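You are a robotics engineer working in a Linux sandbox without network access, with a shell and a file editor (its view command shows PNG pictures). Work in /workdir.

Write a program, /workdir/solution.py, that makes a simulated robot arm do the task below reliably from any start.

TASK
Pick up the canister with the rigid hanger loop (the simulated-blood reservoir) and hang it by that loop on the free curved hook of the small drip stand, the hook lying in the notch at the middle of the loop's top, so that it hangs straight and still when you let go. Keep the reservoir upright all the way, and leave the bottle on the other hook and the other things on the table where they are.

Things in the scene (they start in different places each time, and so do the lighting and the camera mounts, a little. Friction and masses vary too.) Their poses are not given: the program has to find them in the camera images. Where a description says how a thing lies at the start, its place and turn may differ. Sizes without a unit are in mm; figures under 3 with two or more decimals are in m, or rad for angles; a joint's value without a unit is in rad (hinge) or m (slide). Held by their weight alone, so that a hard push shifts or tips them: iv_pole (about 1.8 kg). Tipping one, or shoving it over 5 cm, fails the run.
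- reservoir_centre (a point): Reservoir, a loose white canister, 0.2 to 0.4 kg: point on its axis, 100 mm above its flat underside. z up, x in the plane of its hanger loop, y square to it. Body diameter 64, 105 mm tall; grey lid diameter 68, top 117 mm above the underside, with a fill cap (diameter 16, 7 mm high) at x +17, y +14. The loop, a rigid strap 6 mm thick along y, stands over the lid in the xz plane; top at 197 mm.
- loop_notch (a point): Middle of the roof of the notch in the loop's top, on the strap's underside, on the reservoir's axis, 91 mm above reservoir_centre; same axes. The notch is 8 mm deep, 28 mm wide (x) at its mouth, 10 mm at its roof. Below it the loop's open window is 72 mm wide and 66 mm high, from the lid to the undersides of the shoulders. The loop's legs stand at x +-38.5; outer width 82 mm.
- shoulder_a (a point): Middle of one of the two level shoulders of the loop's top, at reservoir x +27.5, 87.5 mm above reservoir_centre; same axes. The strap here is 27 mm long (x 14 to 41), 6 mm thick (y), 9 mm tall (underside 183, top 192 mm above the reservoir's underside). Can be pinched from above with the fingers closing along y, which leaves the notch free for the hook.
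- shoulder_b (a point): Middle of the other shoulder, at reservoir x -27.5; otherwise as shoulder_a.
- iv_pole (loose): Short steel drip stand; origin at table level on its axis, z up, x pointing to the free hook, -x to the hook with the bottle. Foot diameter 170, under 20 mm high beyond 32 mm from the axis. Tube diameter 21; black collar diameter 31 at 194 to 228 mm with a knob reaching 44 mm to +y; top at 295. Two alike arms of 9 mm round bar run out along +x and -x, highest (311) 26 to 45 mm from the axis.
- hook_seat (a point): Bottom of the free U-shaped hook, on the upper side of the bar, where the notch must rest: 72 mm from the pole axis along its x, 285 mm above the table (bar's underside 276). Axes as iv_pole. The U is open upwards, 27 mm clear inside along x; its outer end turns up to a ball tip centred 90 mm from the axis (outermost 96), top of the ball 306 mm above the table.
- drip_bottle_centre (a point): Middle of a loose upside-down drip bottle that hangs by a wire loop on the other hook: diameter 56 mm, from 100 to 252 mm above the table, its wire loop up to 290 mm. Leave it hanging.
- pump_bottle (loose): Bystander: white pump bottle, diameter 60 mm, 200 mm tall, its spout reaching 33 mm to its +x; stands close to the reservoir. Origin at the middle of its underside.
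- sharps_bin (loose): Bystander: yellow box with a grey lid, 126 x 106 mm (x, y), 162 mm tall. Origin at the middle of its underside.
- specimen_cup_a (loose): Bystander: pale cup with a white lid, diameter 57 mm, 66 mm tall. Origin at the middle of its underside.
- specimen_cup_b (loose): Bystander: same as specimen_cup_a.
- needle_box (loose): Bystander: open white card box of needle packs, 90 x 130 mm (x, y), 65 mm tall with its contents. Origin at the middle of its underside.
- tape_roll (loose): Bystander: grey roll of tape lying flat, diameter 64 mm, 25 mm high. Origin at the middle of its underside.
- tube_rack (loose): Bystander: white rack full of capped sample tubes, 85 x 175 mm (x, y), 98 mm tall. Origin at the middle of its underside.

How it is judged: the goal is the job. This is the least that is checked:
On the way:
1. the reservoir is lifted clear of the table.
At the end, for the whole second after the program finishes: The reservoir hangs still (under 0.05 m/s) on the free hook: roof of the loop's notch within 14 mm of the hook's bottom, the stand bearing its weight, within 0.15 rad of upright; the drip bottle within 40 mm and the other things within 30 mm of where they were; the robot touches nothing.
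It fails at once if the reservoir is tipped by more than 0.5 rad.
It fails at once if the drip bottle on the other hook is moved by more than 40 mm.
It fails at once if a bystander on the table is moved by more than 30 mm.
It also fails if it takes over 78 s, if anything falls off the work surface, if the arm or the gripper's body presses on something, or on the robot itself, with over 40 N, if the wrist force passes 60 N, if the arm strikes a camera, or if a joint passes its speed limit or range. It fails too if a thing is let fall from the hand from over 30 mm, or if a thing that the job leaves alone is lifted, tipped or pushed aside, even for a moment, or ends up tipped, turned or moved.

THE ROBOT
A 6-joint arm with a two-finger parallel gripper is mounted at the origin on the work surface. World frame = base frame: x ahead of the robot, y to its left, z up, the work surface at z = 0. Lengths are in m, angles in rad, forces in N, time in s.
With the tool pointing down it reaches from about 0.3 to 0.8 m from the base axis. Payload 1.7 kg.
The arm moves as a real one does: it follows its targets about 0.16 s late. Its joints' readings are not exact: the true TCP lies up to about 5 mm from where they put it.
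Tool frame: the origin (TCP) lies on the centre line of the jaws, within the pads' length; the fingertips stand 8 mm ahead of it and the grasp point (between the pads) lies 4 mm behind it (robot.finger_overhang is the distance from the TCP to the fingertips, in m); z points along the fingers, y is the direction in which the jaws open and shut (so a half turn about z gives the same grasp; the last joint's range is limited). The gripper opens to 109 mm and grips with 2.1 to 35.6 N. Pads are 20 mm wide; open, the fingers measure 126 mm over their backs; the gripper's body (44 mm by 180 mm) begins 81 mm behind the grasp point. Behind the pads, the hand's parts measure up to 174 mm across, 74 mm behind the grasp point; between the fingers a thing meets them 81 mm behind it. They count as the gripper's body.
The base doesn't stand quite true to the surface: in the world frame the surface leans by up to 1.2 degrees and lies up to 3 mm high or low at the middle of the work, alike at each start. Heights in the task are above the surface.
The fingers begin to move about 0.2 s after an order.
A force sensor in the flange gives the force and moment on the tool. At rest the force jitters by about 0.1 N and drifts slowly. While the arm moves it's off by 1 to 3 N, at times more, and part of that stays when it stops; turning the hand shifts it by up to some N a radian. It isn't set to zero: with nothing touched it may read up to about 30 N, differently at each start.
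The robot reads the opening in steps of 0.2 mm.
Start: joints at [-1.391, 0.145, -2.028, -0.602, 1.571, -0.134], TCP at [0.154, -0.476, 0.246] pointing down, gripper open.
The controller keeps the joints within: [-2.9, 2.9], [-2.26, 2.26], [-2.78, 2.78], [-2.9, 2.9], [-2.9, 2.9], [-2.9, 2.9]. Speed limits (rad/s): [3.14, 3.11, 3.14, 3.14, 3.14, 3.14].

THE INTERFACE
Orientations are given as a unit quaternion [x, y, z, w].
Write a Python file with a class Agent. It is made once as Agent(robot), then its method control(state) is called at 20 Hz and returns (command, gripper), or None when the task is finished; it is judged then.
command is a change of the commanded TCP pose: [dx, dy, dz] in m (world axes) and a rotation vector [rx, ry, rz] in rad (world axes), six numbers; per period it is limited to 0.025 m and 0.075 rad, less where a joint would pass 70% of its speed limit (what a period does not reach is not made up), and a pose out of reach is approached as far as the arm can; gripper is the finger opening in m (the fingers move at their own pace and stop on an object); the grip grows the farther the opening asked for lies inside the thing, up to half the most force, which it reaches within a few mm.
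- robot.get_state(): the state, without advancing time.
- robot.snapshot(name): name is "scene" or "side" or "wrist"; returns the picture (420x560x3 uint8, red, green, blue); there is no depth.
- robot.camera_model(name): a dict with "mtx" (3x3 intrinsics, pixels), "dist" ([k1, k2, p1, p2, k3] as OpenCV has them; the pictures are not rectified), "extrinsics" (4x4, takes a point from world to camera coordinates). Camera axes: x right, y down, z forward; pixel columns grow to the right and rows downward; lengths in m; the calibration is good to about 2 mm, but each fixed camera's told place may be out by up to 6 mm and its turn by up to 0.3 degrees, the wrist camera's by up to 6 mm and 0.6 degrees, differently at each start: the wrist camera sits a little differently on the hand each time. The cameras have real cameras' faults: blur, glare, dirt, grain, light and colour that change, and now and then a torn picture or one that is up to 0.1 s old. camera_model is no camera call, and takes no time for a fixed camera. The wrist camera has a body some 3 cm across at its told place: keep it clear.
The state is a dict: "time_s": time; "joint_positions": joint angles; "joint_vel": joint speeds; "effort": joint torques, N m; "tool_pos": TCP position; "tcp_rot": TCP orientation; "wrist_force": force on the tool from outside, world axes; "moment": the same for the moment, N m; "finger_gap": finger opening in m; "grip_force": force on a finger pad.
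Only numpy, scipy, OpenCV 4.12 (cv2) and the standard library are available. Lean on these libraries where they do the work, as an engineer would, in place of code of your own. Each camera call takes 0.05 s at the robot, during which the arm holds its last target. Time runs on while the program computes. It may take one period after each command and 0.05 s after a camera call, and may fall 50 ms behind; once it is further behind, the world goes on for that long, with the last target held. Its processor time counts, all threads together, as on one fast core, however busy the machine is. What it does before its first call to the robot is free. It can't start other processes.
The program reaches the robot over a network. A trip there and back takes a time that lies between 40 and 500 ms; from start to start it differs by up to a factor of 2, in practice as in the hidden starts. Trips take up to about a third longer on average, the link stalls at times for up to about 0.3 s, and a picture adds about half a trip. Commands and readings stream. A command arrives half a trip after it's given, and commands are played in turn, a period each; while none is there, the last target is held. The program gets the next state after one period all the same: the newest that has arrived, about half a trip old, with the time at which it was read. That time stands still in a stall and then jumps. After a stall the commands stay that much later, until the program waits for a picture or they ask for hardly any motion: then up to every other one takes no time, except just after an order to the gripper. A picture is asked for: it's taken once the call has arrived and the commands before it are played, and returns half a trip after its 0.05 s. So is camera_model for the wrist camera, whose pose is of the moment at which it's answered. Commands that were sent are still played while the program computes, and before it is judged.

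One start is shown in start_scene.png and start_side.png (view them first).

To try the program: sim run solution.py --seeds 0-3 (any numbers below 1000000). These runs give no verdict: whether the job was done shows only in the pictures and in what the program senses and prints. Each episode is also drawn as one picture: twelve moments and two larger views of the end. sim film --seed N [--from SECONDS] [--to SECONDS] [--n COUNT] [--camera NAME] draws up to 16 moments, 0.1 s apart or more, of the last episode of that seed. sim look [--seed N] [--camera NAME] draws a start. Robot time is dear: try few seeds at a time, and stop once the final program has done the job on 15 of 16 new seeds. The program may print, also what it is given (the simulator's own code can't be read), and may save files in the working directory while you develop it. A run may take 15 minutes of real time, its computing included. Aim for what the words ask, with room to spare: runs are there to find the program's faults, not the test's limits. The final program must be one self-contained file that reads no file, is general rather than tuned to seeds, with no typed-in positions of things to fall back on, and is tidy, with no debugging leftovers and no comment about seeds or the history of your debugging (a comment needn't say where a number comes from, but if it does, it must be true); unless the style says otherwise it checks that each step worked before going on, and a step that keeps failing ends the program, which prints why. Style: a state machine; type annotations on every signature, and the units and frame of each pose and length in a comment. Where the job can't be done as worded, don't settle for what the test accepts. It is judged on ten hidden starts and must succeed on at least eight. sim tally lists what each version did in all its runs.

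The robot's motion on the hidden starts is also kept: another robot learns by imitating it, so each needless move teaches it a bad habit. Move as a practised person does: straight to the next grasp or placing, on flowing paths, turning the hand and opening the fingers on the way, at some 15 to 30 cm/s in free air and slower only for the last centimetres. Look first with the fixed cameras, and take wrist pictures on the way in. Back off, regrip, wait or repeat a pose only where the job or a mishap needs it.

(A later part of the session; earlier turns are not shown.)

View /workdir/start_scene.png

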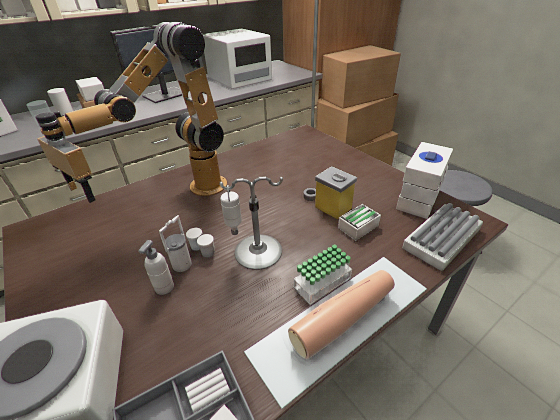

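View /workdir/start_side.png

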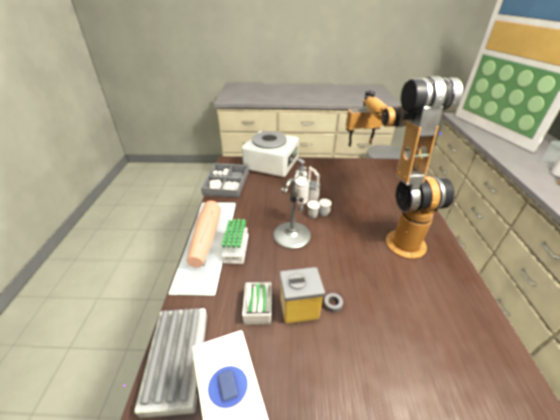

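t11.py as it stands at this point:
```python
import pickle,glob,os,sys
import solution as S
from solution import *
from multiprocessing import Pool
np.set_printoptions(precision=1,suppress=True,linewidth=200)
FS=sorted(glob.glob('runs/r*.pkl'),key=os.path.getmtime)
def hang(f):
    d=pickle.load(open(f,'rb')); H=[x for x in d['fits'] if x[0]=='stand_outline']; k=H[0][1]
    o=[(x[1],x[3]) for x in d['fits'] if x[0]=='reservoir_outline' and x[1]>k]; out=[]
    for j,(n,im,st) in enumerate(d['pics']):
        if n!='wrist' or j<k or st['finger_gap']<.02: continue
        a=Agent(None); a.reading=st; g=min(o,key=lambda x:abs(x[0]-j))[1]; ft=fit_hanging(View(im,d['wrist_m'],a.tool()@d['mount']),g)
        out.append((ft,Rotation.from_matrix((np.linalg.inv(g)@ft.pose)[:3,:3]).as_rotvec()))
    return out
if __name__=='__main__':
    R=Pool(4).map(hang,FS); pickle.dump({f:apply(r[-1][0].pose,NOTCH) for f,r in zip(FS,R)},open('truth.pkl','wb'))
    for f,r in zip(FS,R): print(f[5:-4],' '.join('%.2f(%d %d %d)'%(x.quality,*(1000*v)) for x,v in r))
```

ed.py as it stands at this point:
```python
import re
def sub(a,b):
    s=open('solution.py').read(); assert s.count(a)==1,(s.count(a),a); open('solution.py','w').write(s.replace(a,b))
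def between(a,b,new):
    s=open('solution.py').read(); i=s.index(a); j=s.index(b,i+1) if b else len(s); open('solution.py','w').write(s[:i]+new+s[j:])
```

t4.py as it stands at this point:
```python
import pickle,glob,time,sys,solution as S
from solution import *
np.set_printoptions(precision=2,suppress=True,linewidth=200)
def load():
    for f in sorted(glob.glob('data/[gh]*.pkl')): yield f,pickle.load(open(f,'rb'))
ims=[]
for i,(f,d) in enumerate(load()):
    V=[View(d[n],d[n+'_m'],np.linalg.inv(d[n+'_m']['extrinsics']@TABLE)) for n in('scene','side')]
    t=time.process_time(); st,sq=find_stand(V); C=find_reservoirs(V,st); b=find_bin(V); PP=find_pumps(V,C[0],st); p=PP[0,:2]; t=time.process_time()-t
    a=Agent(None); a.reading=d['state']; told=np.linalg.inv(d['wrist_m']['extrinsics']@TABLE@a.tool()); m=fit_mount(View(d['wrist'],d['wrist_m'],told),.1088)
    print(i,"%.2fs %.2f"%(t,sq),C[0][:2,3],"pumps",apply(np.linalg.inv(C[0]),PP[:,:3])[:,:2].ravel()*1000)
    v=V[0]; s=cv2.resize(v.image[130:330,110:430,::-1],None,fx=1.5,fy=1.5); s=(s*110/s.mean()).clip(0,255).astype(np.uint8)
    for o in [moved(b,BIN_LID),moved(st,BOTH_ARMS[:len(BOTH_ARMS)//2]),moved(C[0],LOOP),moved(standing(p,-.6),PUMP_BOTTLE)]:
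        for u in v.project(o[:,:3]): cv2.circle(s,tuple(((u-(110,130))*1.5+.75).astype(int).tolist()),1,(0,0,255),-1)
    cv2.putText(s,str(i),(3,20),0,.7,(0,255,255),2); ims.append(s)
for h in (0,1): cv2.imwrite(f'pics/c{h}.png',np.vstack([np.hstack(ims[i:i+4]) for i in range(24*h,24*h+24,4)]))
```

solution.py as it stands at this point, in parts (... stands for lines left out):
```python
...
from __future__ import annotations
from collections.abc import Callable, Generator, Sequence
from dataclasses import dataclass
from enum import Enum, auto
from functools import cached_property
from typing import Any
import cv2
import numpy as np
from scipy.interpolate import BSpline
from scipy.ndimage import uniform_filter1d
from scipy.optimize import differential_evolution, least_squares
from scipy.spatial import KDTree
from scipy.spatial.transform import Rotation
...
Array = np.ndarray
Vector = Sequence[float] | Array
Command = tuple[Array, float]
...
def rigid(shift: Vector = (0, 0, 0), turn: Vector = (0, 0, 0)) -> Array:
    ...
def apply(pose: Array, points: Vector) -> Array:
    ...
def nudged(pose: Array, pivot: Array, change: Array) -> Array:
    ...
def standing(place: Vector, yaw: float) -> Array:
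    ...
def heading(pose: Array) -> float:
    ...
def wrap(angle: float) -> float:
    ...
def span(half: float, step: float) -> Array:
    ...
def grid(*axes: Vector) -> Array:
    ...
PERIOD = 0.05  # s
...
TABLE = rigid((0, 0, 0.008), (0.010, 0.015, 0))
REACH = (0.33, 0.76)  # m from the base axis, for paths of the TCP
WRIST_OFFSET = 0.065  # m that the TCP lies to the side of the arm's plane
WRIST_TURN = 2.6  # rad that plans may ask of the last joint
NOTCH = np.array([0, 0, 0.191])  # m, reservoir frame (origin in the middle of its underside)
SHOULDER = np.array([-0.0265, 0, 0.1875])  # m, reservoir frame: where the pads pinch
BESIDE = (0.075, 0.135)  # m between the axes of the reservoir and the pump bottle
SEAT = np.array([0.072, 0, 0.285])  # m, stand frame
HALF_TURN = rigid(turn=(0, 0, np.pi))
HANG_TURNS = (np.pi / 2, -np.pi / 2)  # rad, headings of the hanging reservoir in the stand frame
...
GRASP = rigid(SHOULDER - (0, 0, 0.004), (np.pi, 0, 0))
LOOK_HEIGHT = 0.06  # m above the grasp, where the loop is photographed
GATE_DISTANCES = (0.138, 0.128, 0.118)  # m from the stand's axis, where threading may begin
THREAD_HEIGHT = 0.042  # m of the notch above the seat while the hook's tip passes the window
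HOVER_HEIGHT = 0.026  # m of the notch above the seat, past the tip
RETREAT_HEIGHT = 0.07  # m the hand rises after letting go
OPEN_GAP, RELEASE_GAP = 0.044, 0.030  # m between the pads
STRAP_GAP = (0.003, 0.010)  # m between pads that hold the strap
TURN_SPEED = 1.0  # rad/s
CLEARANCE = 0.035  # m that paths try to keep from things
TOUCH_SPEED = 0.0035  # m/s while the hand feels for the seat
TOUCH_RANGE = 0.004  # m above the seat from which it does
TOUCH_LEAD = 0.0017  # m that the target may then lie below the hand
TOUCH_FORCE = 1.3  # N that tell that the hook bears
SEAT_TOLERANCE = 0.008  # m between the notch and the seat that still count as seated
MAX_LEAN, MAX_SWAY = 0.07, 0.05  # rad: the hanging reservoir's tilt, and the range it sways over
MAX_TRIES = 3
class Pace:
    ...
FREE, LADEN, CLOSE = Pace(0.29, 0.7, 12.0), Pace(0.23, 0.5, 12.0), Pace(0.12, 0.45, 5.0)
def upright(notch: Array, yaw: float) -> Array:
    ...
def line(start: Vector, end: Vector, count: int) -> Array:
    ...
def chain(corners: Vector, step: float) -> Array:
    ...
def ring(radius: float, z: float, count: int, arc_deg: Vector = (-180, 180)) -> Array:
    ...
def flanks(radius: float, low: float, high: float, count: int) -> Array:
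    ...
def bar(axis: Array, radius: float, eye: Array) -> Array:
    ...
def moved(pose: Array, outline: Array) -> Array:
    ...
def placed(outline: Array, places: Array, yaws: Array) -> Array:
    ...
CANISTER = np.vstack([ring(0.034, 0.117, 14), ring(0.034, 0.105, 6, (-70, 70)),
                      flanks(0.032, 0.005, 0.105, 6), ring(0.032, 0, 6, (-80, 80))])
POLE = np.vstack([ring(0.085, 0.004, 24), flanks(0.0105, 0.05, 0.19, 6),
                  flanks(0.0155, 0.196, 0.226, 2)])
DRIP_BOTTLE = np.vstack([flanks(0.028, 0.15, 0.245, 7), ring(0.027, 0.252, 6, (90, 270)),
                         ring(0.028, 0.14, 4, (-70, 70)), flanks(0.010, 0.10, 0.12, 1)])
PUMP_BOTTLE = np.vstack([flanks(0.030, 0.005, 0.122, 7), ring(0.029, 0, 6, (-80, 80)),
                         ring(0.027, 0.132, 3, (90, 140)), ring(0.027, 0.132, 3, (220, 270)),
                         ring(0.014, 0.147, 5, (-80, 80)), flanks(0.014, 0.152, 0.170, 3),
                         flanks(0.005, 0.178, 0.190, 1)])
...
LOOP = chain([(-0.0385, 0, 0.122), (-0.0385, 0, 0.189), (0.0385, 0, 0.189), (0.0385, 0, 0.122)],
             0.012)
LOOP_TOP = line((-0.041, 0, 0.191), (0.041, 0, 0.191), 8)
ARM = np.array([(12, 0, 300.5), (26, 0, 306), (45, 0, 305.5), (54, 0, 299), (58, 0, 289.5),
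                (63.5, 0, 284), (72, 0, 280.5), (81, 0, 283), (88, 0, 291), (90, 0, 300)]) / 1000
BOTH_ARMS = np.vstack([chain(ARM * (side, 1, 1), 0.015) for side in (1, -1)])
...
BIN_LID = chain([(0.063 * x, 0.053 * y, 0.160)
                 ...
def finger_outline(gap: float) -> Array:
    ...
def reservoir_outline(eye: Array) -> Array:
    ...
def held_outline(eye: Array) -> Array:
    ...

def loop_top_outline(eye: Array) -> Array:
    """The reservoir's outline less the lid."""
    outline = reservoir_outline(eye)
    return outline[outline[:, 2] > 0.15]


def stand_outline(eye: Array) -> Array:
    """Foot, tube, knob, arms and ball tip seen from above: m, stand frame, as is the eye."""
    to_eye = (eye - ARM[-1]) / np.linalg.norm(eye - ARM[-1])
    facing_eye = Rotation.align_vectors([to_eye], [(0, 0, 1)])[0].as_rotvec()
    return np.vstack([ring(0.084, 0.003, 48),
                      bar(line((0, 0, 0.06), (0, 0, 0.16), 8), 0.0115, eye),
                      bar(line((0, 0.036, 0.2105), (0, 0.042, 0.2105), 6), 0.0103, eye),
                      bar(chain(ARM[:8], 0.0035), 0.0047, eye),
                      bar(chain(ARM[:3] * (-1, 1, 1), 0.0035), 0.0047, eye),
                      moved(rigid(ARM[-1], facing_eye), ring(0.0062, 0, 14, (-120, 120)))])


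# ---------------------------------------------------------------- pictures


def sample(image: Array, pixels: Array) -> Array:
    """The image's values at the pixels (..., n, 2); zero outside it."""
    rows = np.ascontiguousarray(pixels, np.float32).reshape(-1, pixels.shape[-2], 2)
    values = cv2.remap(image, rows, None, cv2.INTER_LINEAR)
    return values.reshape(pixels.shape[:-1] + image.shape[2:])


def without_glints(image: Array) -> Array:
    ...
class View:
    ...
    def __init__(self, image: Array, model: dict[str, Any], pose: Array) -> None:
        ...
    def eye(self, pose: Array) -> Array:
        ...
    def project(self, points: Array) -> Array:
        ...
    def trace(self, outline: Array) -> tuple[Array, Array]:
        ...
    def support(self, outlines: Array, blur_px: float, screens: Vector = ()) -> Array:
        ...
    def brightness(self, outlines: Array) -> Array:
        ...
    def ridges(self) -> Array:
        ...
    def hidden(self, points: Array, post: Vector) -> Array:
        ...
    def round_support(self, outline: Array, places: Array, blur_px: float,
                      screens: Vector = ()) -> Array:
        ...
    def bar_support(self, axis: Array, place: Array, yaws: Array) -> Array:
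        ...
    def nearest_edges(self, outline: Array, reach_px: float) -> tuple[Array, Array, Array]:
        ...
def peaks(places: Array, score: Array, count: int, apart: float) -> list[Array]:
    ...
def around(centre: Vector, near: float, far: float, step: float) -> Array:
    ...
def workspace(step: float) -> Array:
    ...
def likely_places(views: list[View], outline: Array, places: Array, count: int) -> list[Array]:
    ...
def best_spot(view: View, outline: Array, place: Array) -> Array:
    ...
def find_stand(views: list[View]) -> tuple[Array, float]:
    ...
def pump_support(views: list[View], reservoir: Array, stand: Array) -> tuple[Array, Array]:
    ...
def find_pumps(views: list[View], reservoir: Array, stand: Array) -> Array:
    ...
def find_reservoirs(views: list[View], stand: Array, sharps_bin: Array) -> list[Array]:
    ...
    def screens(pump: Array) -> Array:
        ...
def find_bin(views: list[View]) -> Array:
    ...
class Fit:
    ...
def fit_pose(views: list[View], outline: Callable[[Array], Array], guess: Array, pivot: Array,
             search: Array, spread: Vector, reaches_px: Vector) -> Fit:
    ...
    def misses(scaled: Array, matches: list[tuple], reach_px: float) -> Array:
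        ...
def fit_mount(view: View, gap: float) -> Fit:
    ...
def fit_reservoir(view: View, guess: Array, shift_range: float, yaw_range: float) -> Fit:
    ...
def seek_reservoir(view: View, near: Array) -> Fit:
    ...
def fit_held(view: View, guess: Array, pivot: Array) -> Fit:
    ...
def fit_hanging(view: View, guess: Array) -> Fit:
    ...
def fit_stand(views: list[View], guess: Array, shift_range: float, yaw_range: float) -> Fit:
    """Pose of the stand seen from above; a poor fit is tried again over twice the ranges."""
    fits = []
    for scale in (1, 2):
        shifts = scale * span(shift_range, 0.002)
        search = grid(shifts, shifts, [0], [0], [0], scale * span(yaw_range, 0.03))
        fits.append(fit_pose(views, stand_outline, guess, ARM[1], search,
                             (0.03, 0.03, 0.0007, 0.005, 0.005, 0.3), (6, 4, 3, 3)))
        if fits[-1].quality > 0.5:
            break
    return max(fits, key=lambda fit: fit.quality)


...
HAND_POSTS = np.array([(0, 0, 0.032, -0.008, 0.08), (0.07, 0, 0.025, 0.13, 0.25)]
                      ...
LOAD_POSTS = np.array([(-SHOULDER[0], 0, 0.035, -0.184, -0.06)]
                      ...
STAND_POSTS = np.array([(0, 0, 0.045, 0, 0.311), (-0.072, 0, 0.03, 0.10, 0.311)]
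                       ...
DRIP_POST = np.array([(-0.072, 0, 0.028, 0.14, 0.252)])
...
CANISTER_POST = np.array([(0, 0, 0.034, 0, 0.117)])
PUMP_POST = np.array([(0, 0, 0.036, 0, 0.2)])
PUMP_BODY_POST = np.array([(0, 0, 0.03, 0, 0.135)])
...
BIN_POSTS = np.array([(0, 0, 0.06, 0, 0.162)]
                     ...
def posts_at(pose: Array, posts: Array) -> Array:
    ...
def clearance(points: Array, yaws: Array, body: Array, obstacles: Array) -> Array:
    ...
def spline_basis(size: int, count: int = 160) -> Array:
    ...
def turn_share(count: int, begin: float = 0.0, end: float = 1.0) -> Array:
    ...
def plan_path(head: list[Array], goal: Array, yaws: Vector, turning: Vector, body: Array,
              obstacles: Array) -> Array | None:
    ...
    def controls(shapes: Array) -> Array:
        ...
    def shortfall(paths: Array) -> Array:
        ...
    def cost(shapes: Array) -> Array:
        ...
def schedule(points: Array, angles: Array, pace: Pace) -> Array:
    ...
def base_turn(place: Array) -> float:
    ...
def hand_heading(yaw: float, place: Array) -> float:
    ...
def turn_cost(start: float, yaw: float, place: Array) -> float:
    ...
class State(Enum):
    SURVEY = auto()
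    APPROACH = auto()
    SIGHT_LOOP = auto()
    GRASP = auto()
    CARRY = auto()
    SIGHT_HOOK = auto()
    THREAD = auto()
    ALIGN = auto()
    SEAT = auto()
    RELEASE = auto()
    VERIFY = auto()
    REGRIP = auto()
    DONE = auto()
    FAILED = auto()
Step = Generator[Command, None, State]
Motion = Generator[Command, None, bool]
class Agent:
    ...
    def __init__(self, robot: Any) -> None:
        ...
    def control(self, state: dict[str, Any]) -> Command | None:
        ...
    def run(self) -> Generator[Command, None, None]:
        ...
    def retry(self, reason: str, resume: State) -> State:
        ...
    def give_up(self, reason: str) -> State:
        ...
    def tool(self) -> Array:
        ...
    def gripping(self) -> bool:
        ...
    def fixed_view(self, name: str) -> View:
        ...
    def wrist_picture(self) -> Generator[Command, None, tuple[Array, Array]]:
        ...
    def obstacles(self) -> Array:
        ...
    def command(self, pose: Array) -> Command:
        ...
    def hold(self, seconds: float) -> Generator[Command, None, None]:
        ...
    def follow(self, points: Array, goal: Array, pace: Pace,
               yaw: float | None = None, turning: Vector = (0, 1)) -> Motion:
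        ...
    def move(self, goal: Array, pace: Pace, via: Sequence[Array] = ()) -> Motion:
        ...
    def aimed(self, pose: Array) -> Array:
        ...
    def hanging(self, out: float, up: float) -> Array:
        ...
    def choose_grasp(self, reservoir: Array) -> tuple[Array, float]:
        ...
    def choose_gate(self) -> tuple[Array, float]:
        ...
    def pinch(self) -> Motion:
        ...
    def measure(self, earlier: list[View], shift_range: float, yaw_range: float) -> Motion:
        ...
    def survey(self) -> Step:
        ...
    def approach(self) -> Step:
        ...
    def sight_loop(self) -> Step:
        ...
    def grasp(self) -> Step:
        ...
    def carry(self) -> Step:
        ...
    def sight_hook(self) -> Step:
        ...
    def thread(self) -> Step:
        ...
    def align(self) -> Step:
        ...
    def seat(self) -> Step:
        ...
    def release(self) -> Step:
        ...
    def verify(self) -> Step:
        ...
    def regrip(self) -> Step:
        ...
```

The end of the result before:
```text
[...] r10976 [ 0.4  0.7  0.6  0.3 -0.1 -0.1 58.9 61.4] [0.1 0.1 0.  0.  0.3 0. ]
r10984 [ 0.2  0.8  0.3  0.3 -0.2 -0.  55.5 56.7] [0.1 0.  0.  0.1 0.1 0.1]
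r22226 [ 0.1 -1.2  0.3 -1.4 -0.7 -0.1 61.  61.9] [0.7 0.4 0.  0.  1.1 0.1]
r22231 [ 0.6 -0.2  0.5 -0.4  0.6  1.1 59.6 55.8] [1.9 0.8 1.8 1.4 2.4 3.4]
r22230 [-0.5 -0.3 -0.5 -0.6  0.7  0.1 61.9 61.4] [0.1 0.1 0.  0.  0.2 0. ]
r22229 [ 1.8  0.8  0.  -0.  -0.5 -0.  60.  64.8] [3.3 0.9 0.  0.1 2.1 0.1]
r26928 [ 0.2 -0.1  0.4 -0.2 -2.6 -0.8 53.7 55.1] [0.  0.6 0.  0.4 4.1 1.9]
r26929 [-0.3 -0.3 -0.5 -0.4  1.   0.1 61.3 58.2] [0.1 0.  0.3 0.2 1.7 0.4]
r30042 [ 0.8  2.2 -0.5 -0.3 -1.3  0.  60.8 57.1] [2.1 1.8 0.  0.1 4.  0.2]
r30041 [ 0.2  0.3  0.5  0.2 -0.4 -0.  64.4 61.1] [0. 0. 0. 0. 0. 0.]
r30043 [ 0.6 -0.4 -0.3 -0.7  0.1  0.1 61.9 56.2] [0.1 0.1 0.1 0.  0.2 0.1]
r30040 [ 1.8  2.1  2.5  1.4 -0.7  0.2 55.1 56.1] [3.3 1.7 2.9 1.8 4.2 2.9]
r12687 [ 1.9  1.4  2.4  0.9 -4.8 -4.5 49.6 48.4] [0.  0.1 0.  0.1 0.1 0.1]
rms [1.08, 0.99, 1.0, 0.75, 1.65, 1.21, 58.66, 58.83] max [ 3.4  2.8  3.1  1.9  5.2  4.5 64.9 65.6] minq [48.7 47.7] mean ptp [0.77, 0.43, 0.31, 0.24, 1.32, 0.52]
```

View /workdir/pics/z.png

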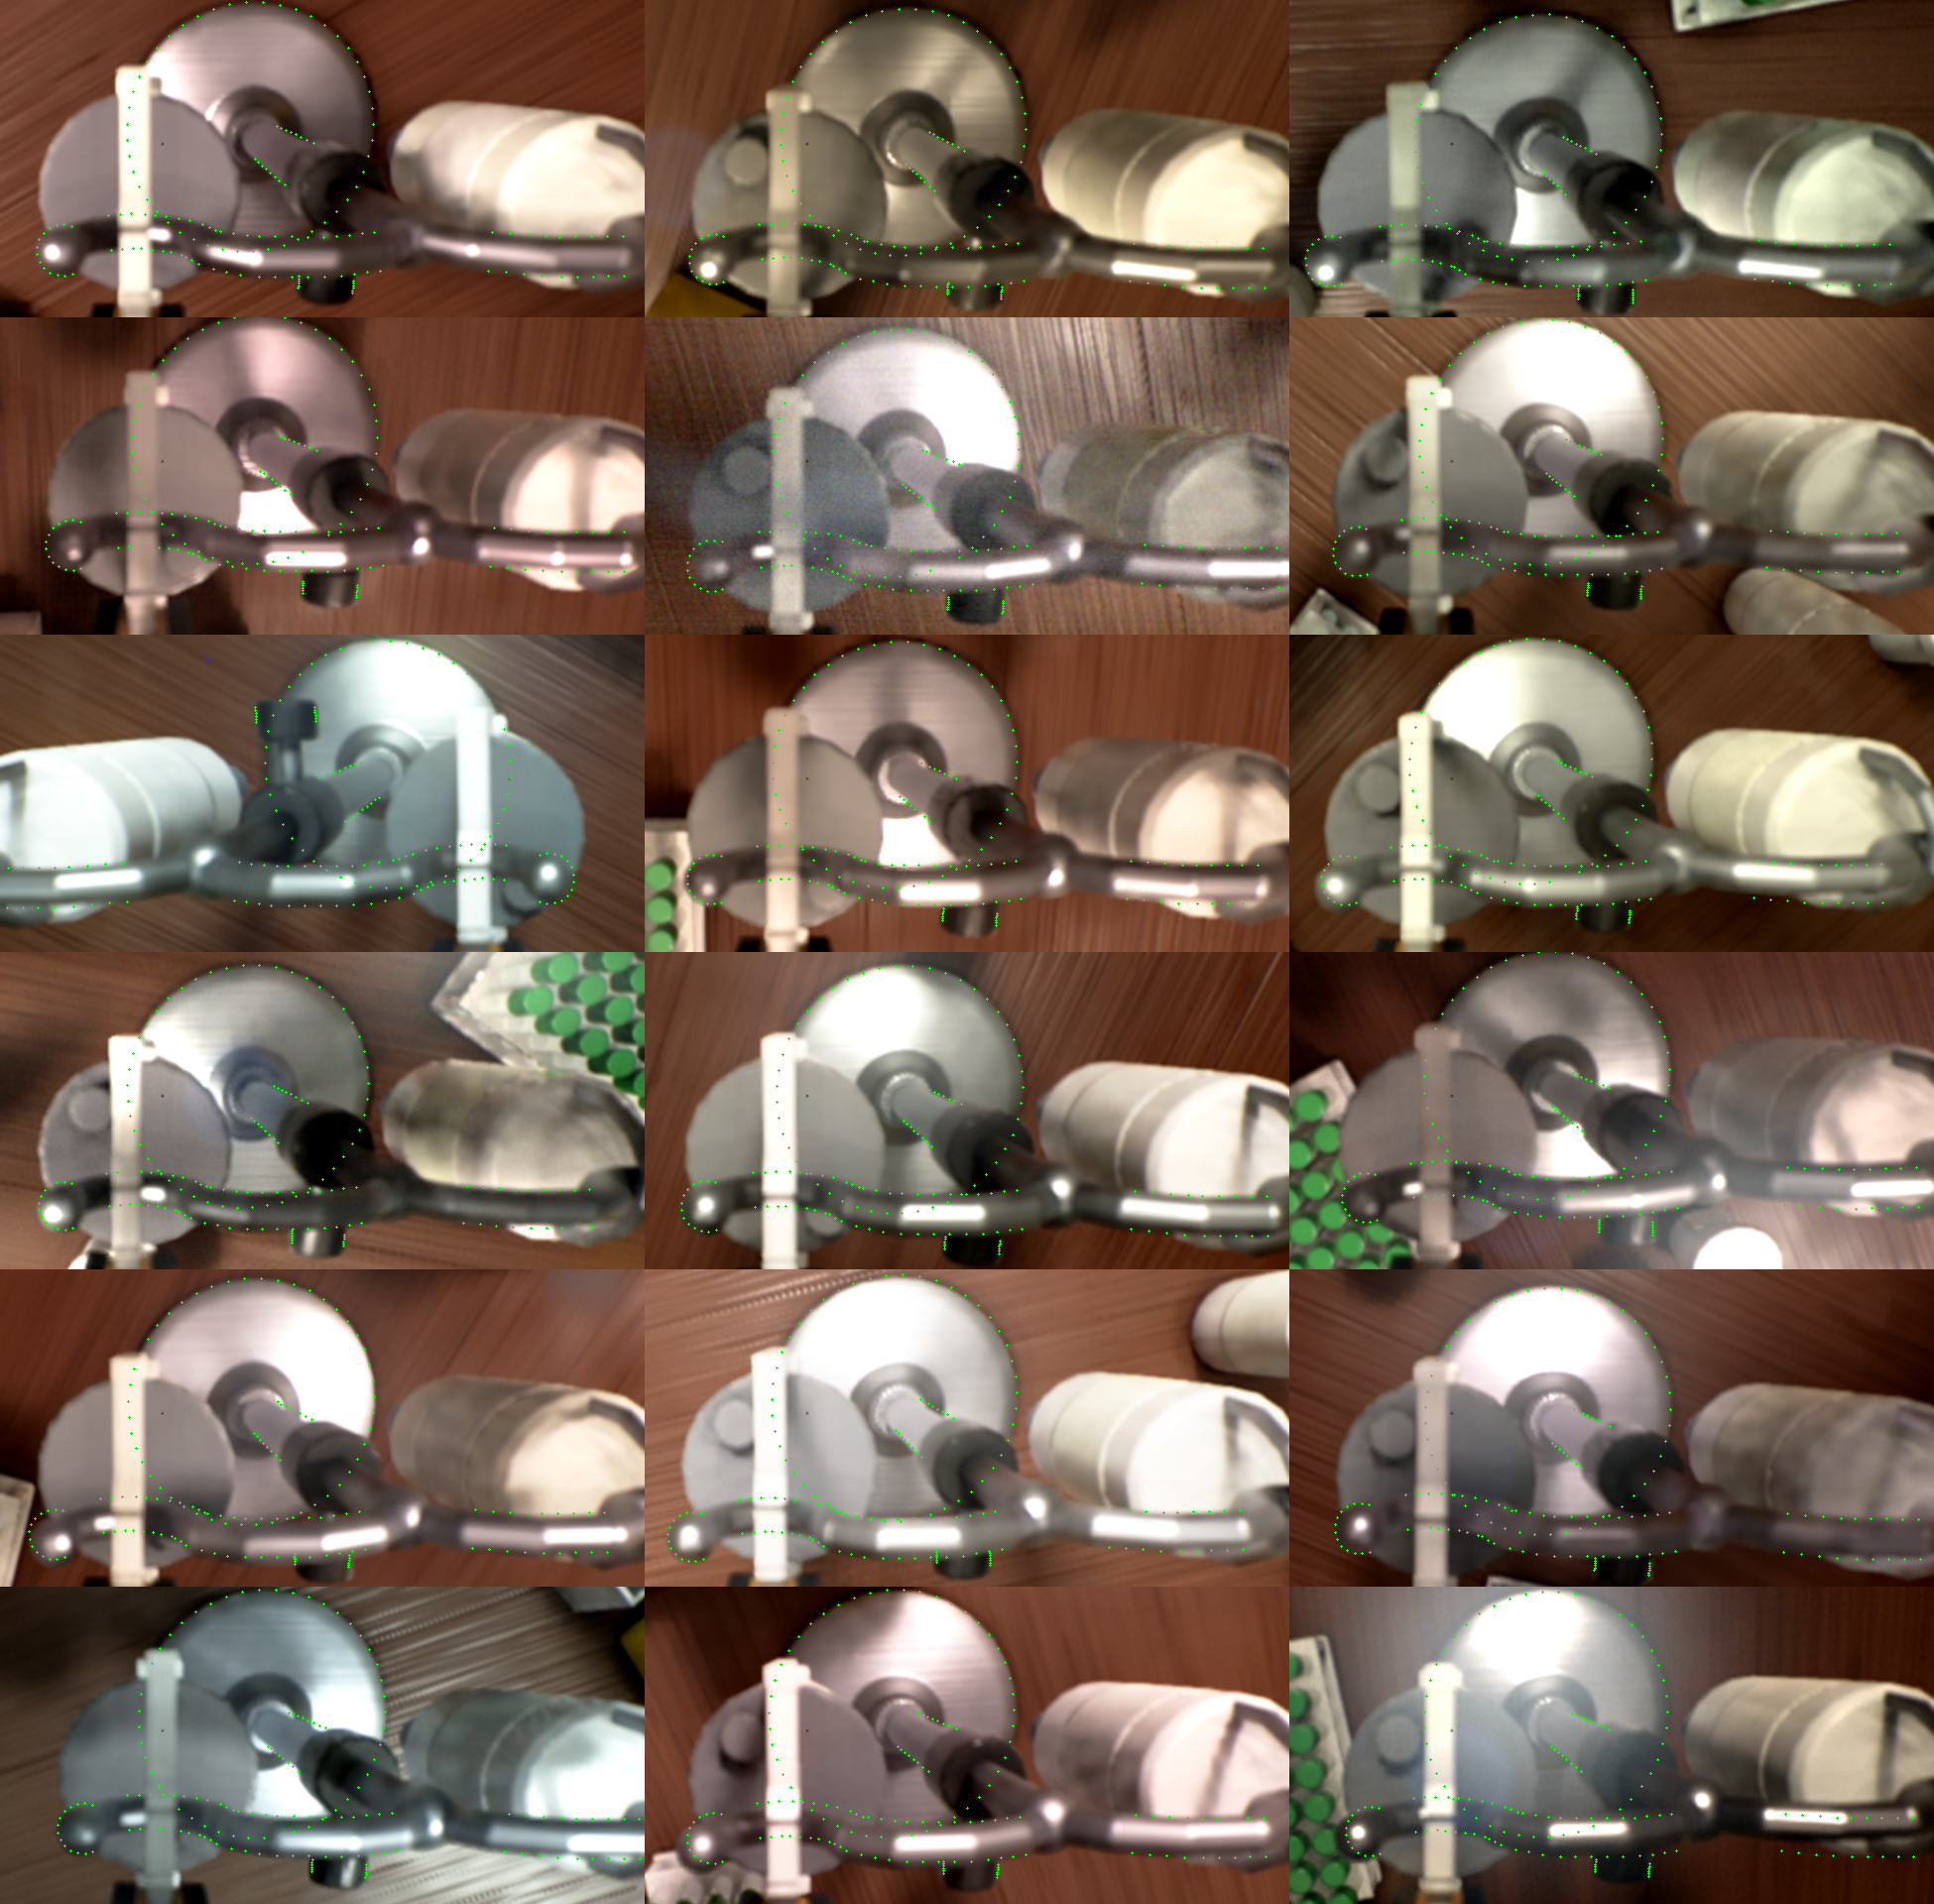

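```bash
cd /workdir; export OPENBLAS_NUM_THREADS=1; cat > t13.py <<'E'
from t11 import *
# mean radial edge profile for the foot's boss, collar and knob
acc={}
for f in FS[:16]:
    d=pickle.load(open(f,'rb')); T=d['stand']
    for j,x in enumerate(list({x[1]:x for x in d['fits'] if x[0]=='stand_outline'}.values())[:2]):
        v=View(d['pics'][x[1]][1],d['wrist_m'],x[2]); e=v.eye(T); a=np.degrees(np.arctan2(e[1],e[0]))
        rs=np.arange(.012,.04,.001); zs=np.arange(.01,.05,.004)
        acc.setdefault('boss',[]).append([[v.support(moved(T,ring(r,z,24,(a-130,a+130)))[None],.5)[0] for r in rs] for z in zs])
        rs2=np.arange(.013,.019,.0005); zs2=np.arange(.188,.202,.002)
        acc.setdefault('col',[]).append([[v.support(moved(T,ring(r,z,12,(a-70,a+70)))[None],.5)[0] for r in rs2] for z in zs2])
        acc.setdefault('fl',[]).append([v.support(moved(T,bar(line((0,0,.197),(0,0,.225),5),r,e))[None],.5)[0] for r in rs2])
        acc.setdefault('knob',[]).append([v.support(moved(T,line((-.006,y,.2105+.0*y),(.006,y,.2105),5))[None],.5)[0] for y in np.arange(.04,.052,.001)])
np.set_printoptions(precision=0,linewidth=220)
print(rs*1000,zs*1000,rs2*1000,zs2*1000)
for k,a in acc.items(): print(k);print(np.mean(a,0)*100)
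E
python3 t13.py; cp solution.py v_before.py; python3 - <<'E'
from ed import *
sub("ring(0.084, 0.003, 48),","ring(0.084, 0.003, 34, (50, 310)),")
E
python3 t12.py
```

```text
[12. 13. 14. 15. 16. 17. 18. 19. 20. 21. 22. 23. 24. 25. 26. 27. 28. 29. 30. 31. 32. 33. 34. 35. 36. 37. 38. 39.] [10. 14. 18. 22. 26. 30. 34. 38. 42. 46.] [13. 14. 14. 14. 15. 16. 16. 16. 17. 18. 18. 19.] [188. 190. 192. 194. 196. 198. 200. 202.]
boss
[[21. 22. 23. 23. 24. 24. 23. 20. 16. 12.  7.  3. -0. -1.  3. 11. 23. 34. 43. 48. 46. 39. 29. 18.  8.  1. -2. -4.]
 [23. 24. 25. 26. 27. 28. 28. 25. 20. 14.  7.  2. -1. -2. -1.  6. 19. 34. 47. 53. 51. 43. 31. 17.  6. -0. -3. -4.]
 [25. 27. 28. 30. 30. 31. 32. 30. 24. 16.  7.  1. -2. -3. -2.  3. 15. 33. 49. 56. 54. 45. 32. 17.  5. -1. -3. -4.]
 [25. 28. 31. 33. 34. 35. 36. 33. 27. 17.  8.  1. -2. -3. -2.  3. 14. 31. 48. 57. 55. 45. 31. 17.  6. -1. -3. -4.]
 [23. 27. 32. 36. 39. 40. 39. 35. 28. 18.  9.  2. -1. -2. -1.  4. 15. 30. 45. 54. 52. 43. 30. 18.  8.  1. -2. -3.]
 [22. 25. 31. 38. 44. 47. 43. 36. 26. 17. 10.  5.  1. -1.  1.  8. 18. 29. 40. 47. 47. 39. 28. 19. 11.  4. -0. -2.]
 [22. 22. 28. 38. 48. 52. 47. 35. 24. 15. 11.  8.  5.  3.  5. 12. 20. 28. 35. 38. 38. 34. 27. 20. 13.  7.  2. -1.]
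 [25. 21. 24. 36. 49. 55. 49. 35. 22. 15. 12. 11.  9.  8. 11. 16. 21. 26. 29. 30. 30. 29. 26. 21. 15. 10.  6.  2.]
 [28. 23. 23. 33. 47. 54. 48. 34. 21. 16. 14. 13. 14. 15. 16. 19. 21. 23. 23. 23. 23. 23. 23. 21. 17. 13.  9.  5.]
 [28. 25. 25. 32. 42. 48. 43. 33. 24. 19. 16. 16. 17. 19. 20. 21. 20. 19. 18. 17. 18. 19. 19. 19. 17. 15. 11.  7.]]
col
[[ 58.  56.  50.  41.  29.  17.   6.  -2.  -6.  -8.  -9. -10.]
 [ 58.  61.  59.  52.  41.  28.  15.   4.  -3.  -6.  -8.  -9.]
 [ 51.  59.  62.  60.  53.  42.  28.  14.   4.  -2.  -5.  -7.]
 [ 40.  50.  58.  62.  61.  54.  42.  27.  13.   4.  -1.  -4.]
 [ 28.  37.  48.  57.  61.  60.  53.  41.  26.  14.   5.   0.]
 [ 20.  26.  35.  45.  55.  59.  58.  51.  38.  25.  14.   6.]
 [ 18.  20.  25.  33.  42.  51.  56.  54.  47.  36.  24.  15.]
 [ 18.  18.  21.  25.  31.  39.  47.  51.  49.  43.  33.  23.]]
fl
[29. 39. 48. 55. 58. 55. 47. 34. 18.  4. -5. -9.]
knob
[-19. -20. -18.  -9.   8.  30.  52.  60.  49.  27.   9.   2.]
rms [1.1, 0.98, 0.78, 0.72, 1.62, 0.96, 57.79, 59.98] max [ 3.3  2.8  3.1  2.   5.2  3.4 67.1 66.8] minq [47.9 52.5] mean ptp [0.93, 0.46, 0.32, 0.22, 1.52, 0.55]
```

```bash
cd /workdir; export OPENBLAS_NUM_THREADS=1; python3 - <<'E'
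from ed import *
between("def stand_outline","# ------",'''def stand_outline(eye: Array) -> Array:
    """The stand seen from above, less what the held reservoir hides: m, stand frame, as the eye."""
    to_eye = (eye - ARM[-1]) / np.linalg.norm(eye - ARM[-1])
    facing_eye = Rotation.align_vectors([to_eye], [(0, 0, 1)])[0].as_rotvec()
    bearing = np.degrees(np.arctan2(eye[1], eye[0]))
    foot = ring(0.084, 0.003, 34, (50, 310))
    boss = ring(0.0313, 0.021, 18, (bearing - 130, bearing + 130))
    collar = [ring(0.0147, 0.194, 12, (bearing - 70, bearing + 70)),
              bar(line((0, 0, 0.197), (0, 0, 0.225), 5), 0.015, eye)]
    knob = [bar(line((0, 0.036, 0.2105), (0, 0.042, 0.2105), 6), 0.0103, eye),
            line((-0.006, 0.047, 0.2105), (0.006, 0.047, 0.2105), 5)]
    tube = bar(line((0, 0, 0.06), (0, 0, 0.16), 8), 0.0115, eye)
    arms = [bar(chain(part, 0.0035), 0.0047, eye) for part in (ARM[:8], ARM[:3] * (-1, 1, 1))]
    ball = moved(rigid(ARM[-1], facing_eye), ring(0.0062, 0, 14, (-120, 120)))
    return np.vstack([foot, boss, *collar, *knob, tube, *arms, ball])


''')
E
echo feat; python3 t12.py; cp solution.py base.py
try(){ cp base.py solution.py; python3 -c "
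from ed import *
$2"; echo $1; python3 t12.py; }
try weights 'sub("b ** 2 / (b ** 2 + 9)","b ** 2 / (b ** 2 + 3)")'
try floor 'sub("0.03 ** 2 + 2","0.015 ** 2 + 2")'
try both 'sub("0.03 ** 2 + 2","0.015 ** 2 + 2");sub("b ** 2 / (b ** 2 + 9)","b ** 2 / (b ** 2 + 3)")'
try reach 'sub("(6, 4, 3, 3)","(7, 6, 5, 4, 3, 3)")'
try reach2 'sub("(6, 4, 3, 3)","(4, 4, 3, 3)")'
try tilt 'sub("0.0007, 0.005, 0.005, 0.3","0.0007, 0.002, 0.002, 0.3")'
try open9 'sub("(13, 13)","(9, 9)")'
cp base.py solution.py
```

```text
feat
rms [0.62, 1.05, 0.52, 0.79, 1.39, 1.11, 63.37, 63.77] max [ 1.8  3.2  1.3  2.3  3.8  3.4 74.1 70.5] minq [48.6 55.7] mean ptp [0.46, 0.44, 0.12, 0.12, 0.81, 0.25]
weights
rms [0.67, 0.99, 0.52, 0.81, 1.41, 1.16, 64.91, 65.64] max [ 2.1  2.9  1.3  2.7  3.9  3.4 75.1 71.9] minq [50.8 56.5] mean ptp [0.28, 0.29, 0.07, 0.09, 0.51, 0.08]
floor
rms [0.62, 1.03, 0.53, 0.8, 1.36, 1.12, 63.42, 63.77] max [ 1.8  3.2  1.3  2.8  3.8  3.4 74.1 70.5] minq [48.6 55.9] mean ptp [0.44, 0.43, 0.14, 0.15, 0.79, 0.27]
both
rms [0.64, 0.94, 0.54, 0.83, 1.35, 1.17, 64.98, 65.73] max [ 2.1  2.9  1.3  2.7  3.9  3.4 75.1 71.9] minq [50.8 57.8] mean ptp [0.39, 0.37, 0.09, 0.1, 0.67, 0.09]
reach
rms [0.67, 1.15, 0.54, 0.83, 1.48, 1.14, 63.21, 63.7] max [ 1.9  3.3  1.3  2.6  3.9  3.4 73.5 70.3] minq [49.7 55.4] mean ptp [0.28, 0.31, 0.11, 0.14, 0.54, 0.25]
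reach2
rms [0.55, 0.95, 0.55, 0.71, 1.2, 1.04, 63.62, 63.71] max [ 1.8  3.3  1.4  2.   3.7  3.4 73.5 70.3] minq [49.7 52.2] mean ptp [0.44, 0.43, 0.2, 0.1, 0.8, 0.29]
tilt
rms [0.62, 1.01, 0.51, 0.82, 1.39, 1.14, 63.45, 63.74] max [ 1.6  2.9  1.2  2.4  3.1  3.4 74.1 70.5] minq [50.3 55.7] mean ptp [0.23, 0.27, 0.08, 0.11, 0.48, 0.21]
open9
rms [0.7, 0.81, 0.55, 0.86, 1.41, 1.23, 65.75, 65.99] max [ 2.1  3.5  1.5  3.   3.7  3.4 74.1 73. ] minq [54.6 52.2] mean ptp [0.33, 0.45, 0.07, 0.14, 0.76, 0.13]
```

```bash
cd /workdir; export OPENBLAS_NUM_THREADS=1; python3 - <<'E'
from ed import *
sub("b ** 2 / (b ** 2 + 9)","b ** 2 / (b ** 2 + 4)")
sub("(0.03, 0.03, 0.0007, 0.005, 0.005, 0.3), (6, 4, 3, 3)","(0.03, 0.03, 0.0007, 0.003, 0.003, 0.3), (5, 4, 3, 3)")
E
python3 t12.py v; python3 t11.py | cut -c1-80; python3 t8.py -6 | grep -v APPRO; python3 t4.py 2>&1 | tail -1
```

View /workdir/pics/z.png

```text
r6934 [ 0.2 -1.   0.3 -1.4  0.5  0.  70.  67.4] [0.1 0.  0.  0.1 0.1 0.1]
r6933 [ 0.8 -0.8  1.2 -0.6  0.3  0.1 63.2 65.4] [0.  0.  0.  0.  0.1 0. ]
r6931 [ 0.9 -0.1  0.2 -0.1 -0.1 -0.1 61.4 65.8] [0.3 0.3 0.  0.  0.4 0. ]
r10977 [ 0.1 -0.4  0.2 -0.3 -0.2  0.  60.9 63.4] [0.1 0.  0.  0.  0.  0. ]
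r10981 [ 0.6 -0.   0.8 -0.   0.1  0.  70.1 70.7] [0.  0.  0.  0.  0.1 0. ]
r10976 [ 0.5  0.8  0.7  0.4 -0.2 -0.1 66.6 68.9] [0.  0.  0.  0.  0.1 0. ]
r10984 [ 0.2  0.8  0.3  0.4  0.4  0.1 63.8 61.8] [0.1 0.  0.1 0.1 0.2 0.1]
r22226 [-0.5 -1.5  0.3 -1.4  0.5  0.1 64.3 67.2] [0.1 0.  0.  0.  0.1 0. ]
r22231 [-0.7 -0.8 -0.7 -1.2  2.7  3.4 66.  65.5] [0.6 0.3 0.1 0.  0.7 0.1]
r22230 [-0.3 -0.3 -0.5 -0.6  0.6  0.2 65.5 67.8] [0.  0.  0.1 0.1 0.  0.1]
r22229 [ 0.6  1.1 -0.   0.1 -1.3 -0.1 66.1 70.9] [0.6 0.8 0.  0.  1.5 0. ]
r26928 [ 0.1  0.2  0.3 -0.3  0.4 -0.  52.4 61.9] [0.  0.  0.  0.1 0.1 0.1]
r26929 [-0.3 -0.1 -0.7 -0.3  1.5  0.3 69.1 62. ] [0.  0.1 0.1 0.1 0.2 0.1]
r30042 [ 0.3  2.2 -0.2  1.4 -1.7 -1.2 66.3 57.4] [1.4 1.7 1.3 2.5 2.8 3. ]
r30041 [ 0.1  0.4  0.6  0.3 -0.2  0.  75.1 69.1] [0.  0.  0.  0.  0.1 0.1]
r30043 [ 0.6 -0.5 -0.3 -0.6  0.8  0.2 62.5 61.2] [0.  0.  0.1 0.  0.1 0.1]
r30040 [-0.5  1.1 -0.1  0.1  2.   2.4 64.7 61.3] [0.4 0.7 0.1 0.1 1.4 0. ]
r12687 [ 0.2  0.2 -0.  -0.1 -1.7  0.1 58.6 60.9] [1.4 1.2 0.1 0.1 2.3 0. ]
rms [0.52, 0.91, 0.53, 0.73, 1.2, 1.07, 65.01, 65.04] max [ 1.1  2.9  1.2  2.3  3.   3.4 75.7 71.6] minq [51.4 55.4] mean ptp [0.29, 0.3, 0.11, 0.18, 0.56, 0.21]
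r6934 0.85(10 -124 0) 0.87(6 27 0) 0.85(6 -102 1) 0.85(0 58 0) 0.88(3 136 -1) 0.
r6933 0.78(15 -68 23) 0.84(-4 46 24) 0.85(10 136 26) 0.82(5 -140 20) 0.77(-6 -1 
r6931 0.91(5 -117 8) 0.88(0 34 2) 0.83(-4 -42 4) 0.87(-5 127 3) 0.87(-1 72 5) 0.
r10977 0.79(3 9 1) 0.83(2 8 2) 0.82(5 8 4) 0.85(6 10 3) 0.80(4 9 5)
r10981 0.92(6 16 -4) 0.90(6 -9 -3) 0.91(4 8 -4) 0.92(5 -6 -7) 0.93(6 -9 -2)
r10976 0.88(0 5 -6) 0.89(0 -6 -4) 0.85(0 0 -5) 0.87(0 5 -4) 0.89(0 -5 -4)
r10984 0.84(-10 13 0) 0.87(-6 -9 2) 0.80(-14 -5 0) 0.81(-17 16 0) 0.84(-9 12 0)
r22226 0.75(0 14 -2) 0.85(3 -8 -1) 0.83(0 20 0)
r22231 0.83(-10 -7 81) 0.84(1 9 82) 0.87(0 21 81)
r22230 0.82(-5 1 1) 0.90(-8 -15 1) 0.87(-12 -7 3)
r22229 0.82(-1 5 -8) 0.84(-1 -9 -6) 0.81(-7 2 -10)
r26928 0.87(11 -4 1) 0.82(7 -134 1) 0.83(2 -22 0) 0.87(0 5 -10) 0.93(0 4 -12) 0.
r26929 0.92(5 -27 -5) 0.87(5 -90 -5) 0.85(-1 67 -4) 0.86(1 5 -7) 0.89(0 1 0) 0.8
r30042 0.85(-6 -2 -5) 0.86(-9 -5 0) 0.83(-12 2 -1) 0.85(-7 2 -2)
r30041 0.93(0 -1 1) 0.92(0 -2 3) 0.92(0 -1 1) 0.91(0 -1 1)
r30043 0.89(-4 13 0) 0.87(-4 -6 0) 0.88(-2 18 0) 0.91(-5 26 0)
r30040 0.81(-13 -10 297) 0.78(-10 -18 298) 0.80(4 -3 299) 0.81(-18 -10 297)
r12687 0.82(-6 -2 160) 0.83(-12 -4 159) 0.81(-4 -5 160) 0.81(-8 -3 129) 0.79(-3 
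   pumps [ 81.05 -62.19] seek 0.92 98.3 wrong q [0.27 0.35 0.36 0.35 0.41 0.31]
   stand q 0.69/0.62 max err [0.05 0.38 0.38 0.31 0.23 0.74] wrong q [0.7  0.49 0.69]
   pumps [104.83   2.31] seek 0.85 0.0 wrong q [0.29 0.31 0.51 0.61 0.35 0.31]
   stand q 0.67/0.58 max err [1.47 3.04 0.46 0.8  2.47 0.3 ] wrong q [0.68 0.52 0.66]
   pumps [101.41  -9.7 ] seek 0.92 0.0 wrong q [0.36 0.34 0.46 0.56 0.52 0.43]
   stand q 0.76/0.69 max err [0.53 0.03 0.72 0.05 0.02 0.05] wrong q [0.75 0.56 0.76]
   pumps [-113.22   22.31] seek 0.94 0.1 wrong q [0.21 0.37 0.46 0.49 0.51 0.31]
   stand q 0.62/0.62 max err [0.92 0.26 1.24 0.05 0.07 0.19] wrong q [0.6  0.47 0.6 ]
   pumps [93.69  3.52] seek 0.93 0.0 wrong q [0.43 0.27 0.41 0.53 0.49 0.22]
   stand q 0.68/0.62 max err [0.62 1.54 0.87 0.08 0.13 0.23] wrong q [0.65 0.45 0.66]
   pumps [106.67 -14.88] seek 0.98 0.2 wrong q [0.23 0.26 0.58 0.59 0.5  0.3 ]
   stand q 0.59/0.55 max err [2.42 1.21 0.69 2.54 1.33 0.81] wrong q [0.53 0.41 0.53]
TypeError: find_reservoirs() missing 1 required positional argument: 'sharps_bin'
```

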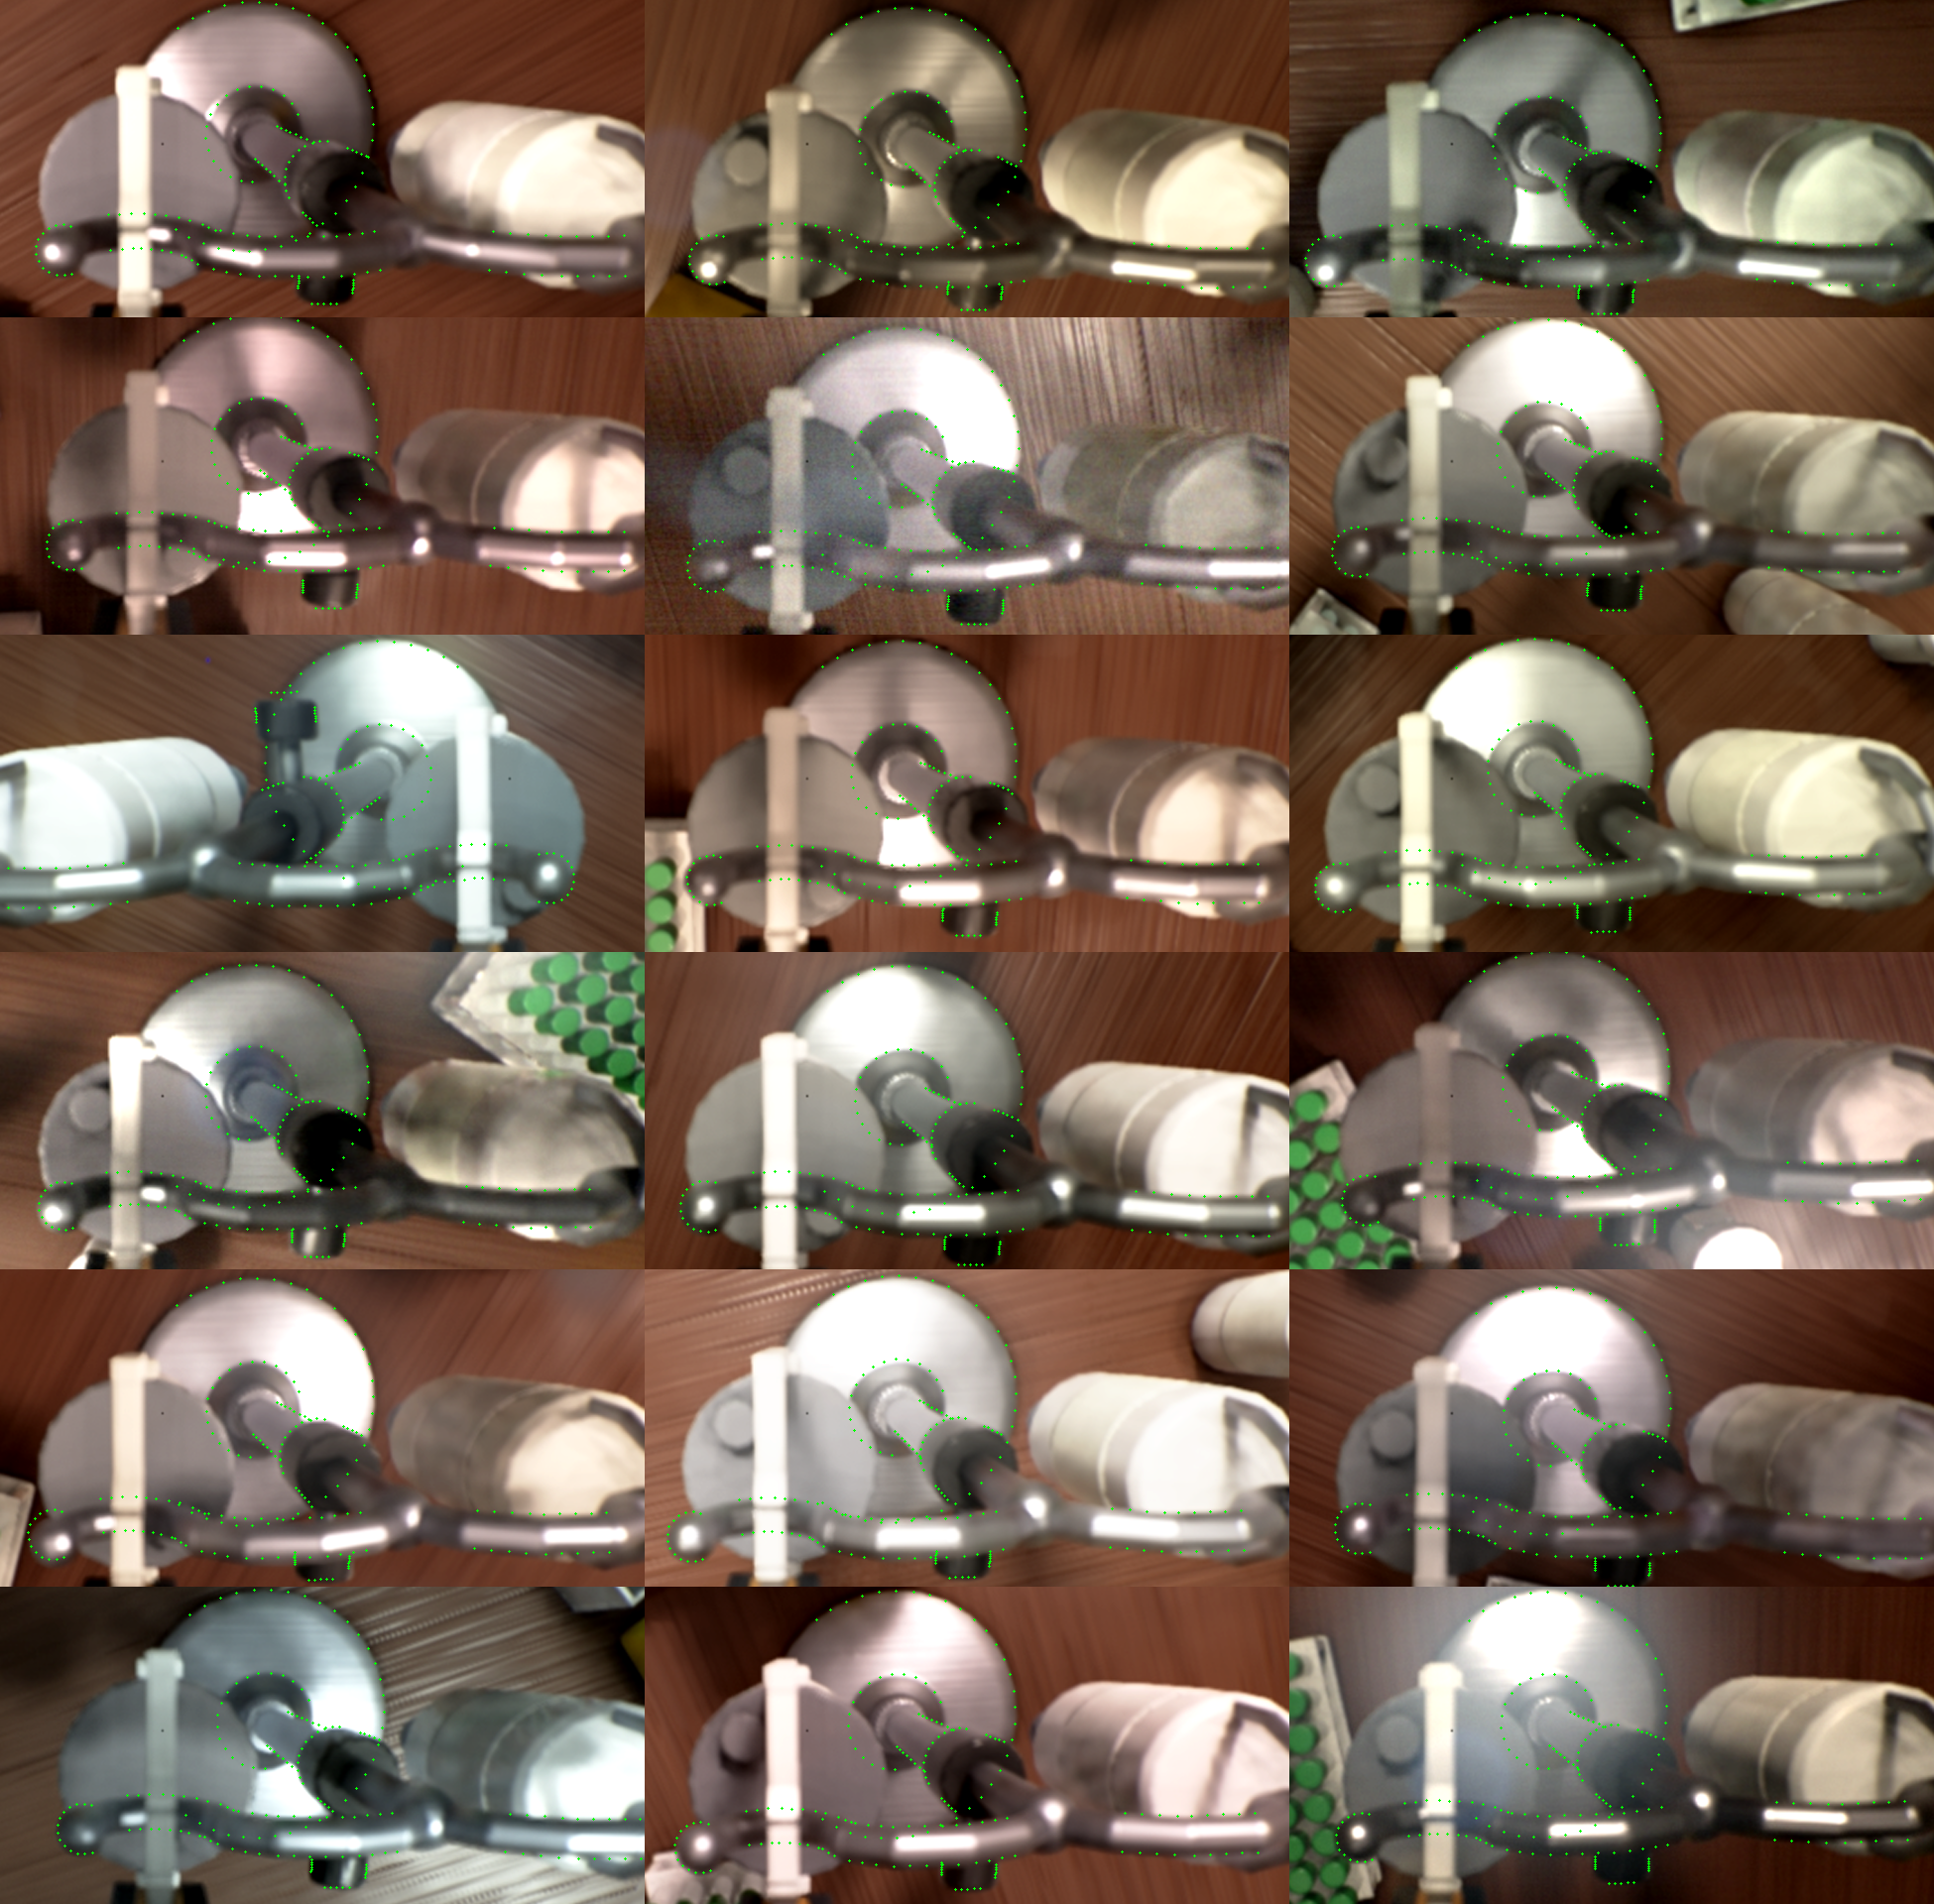

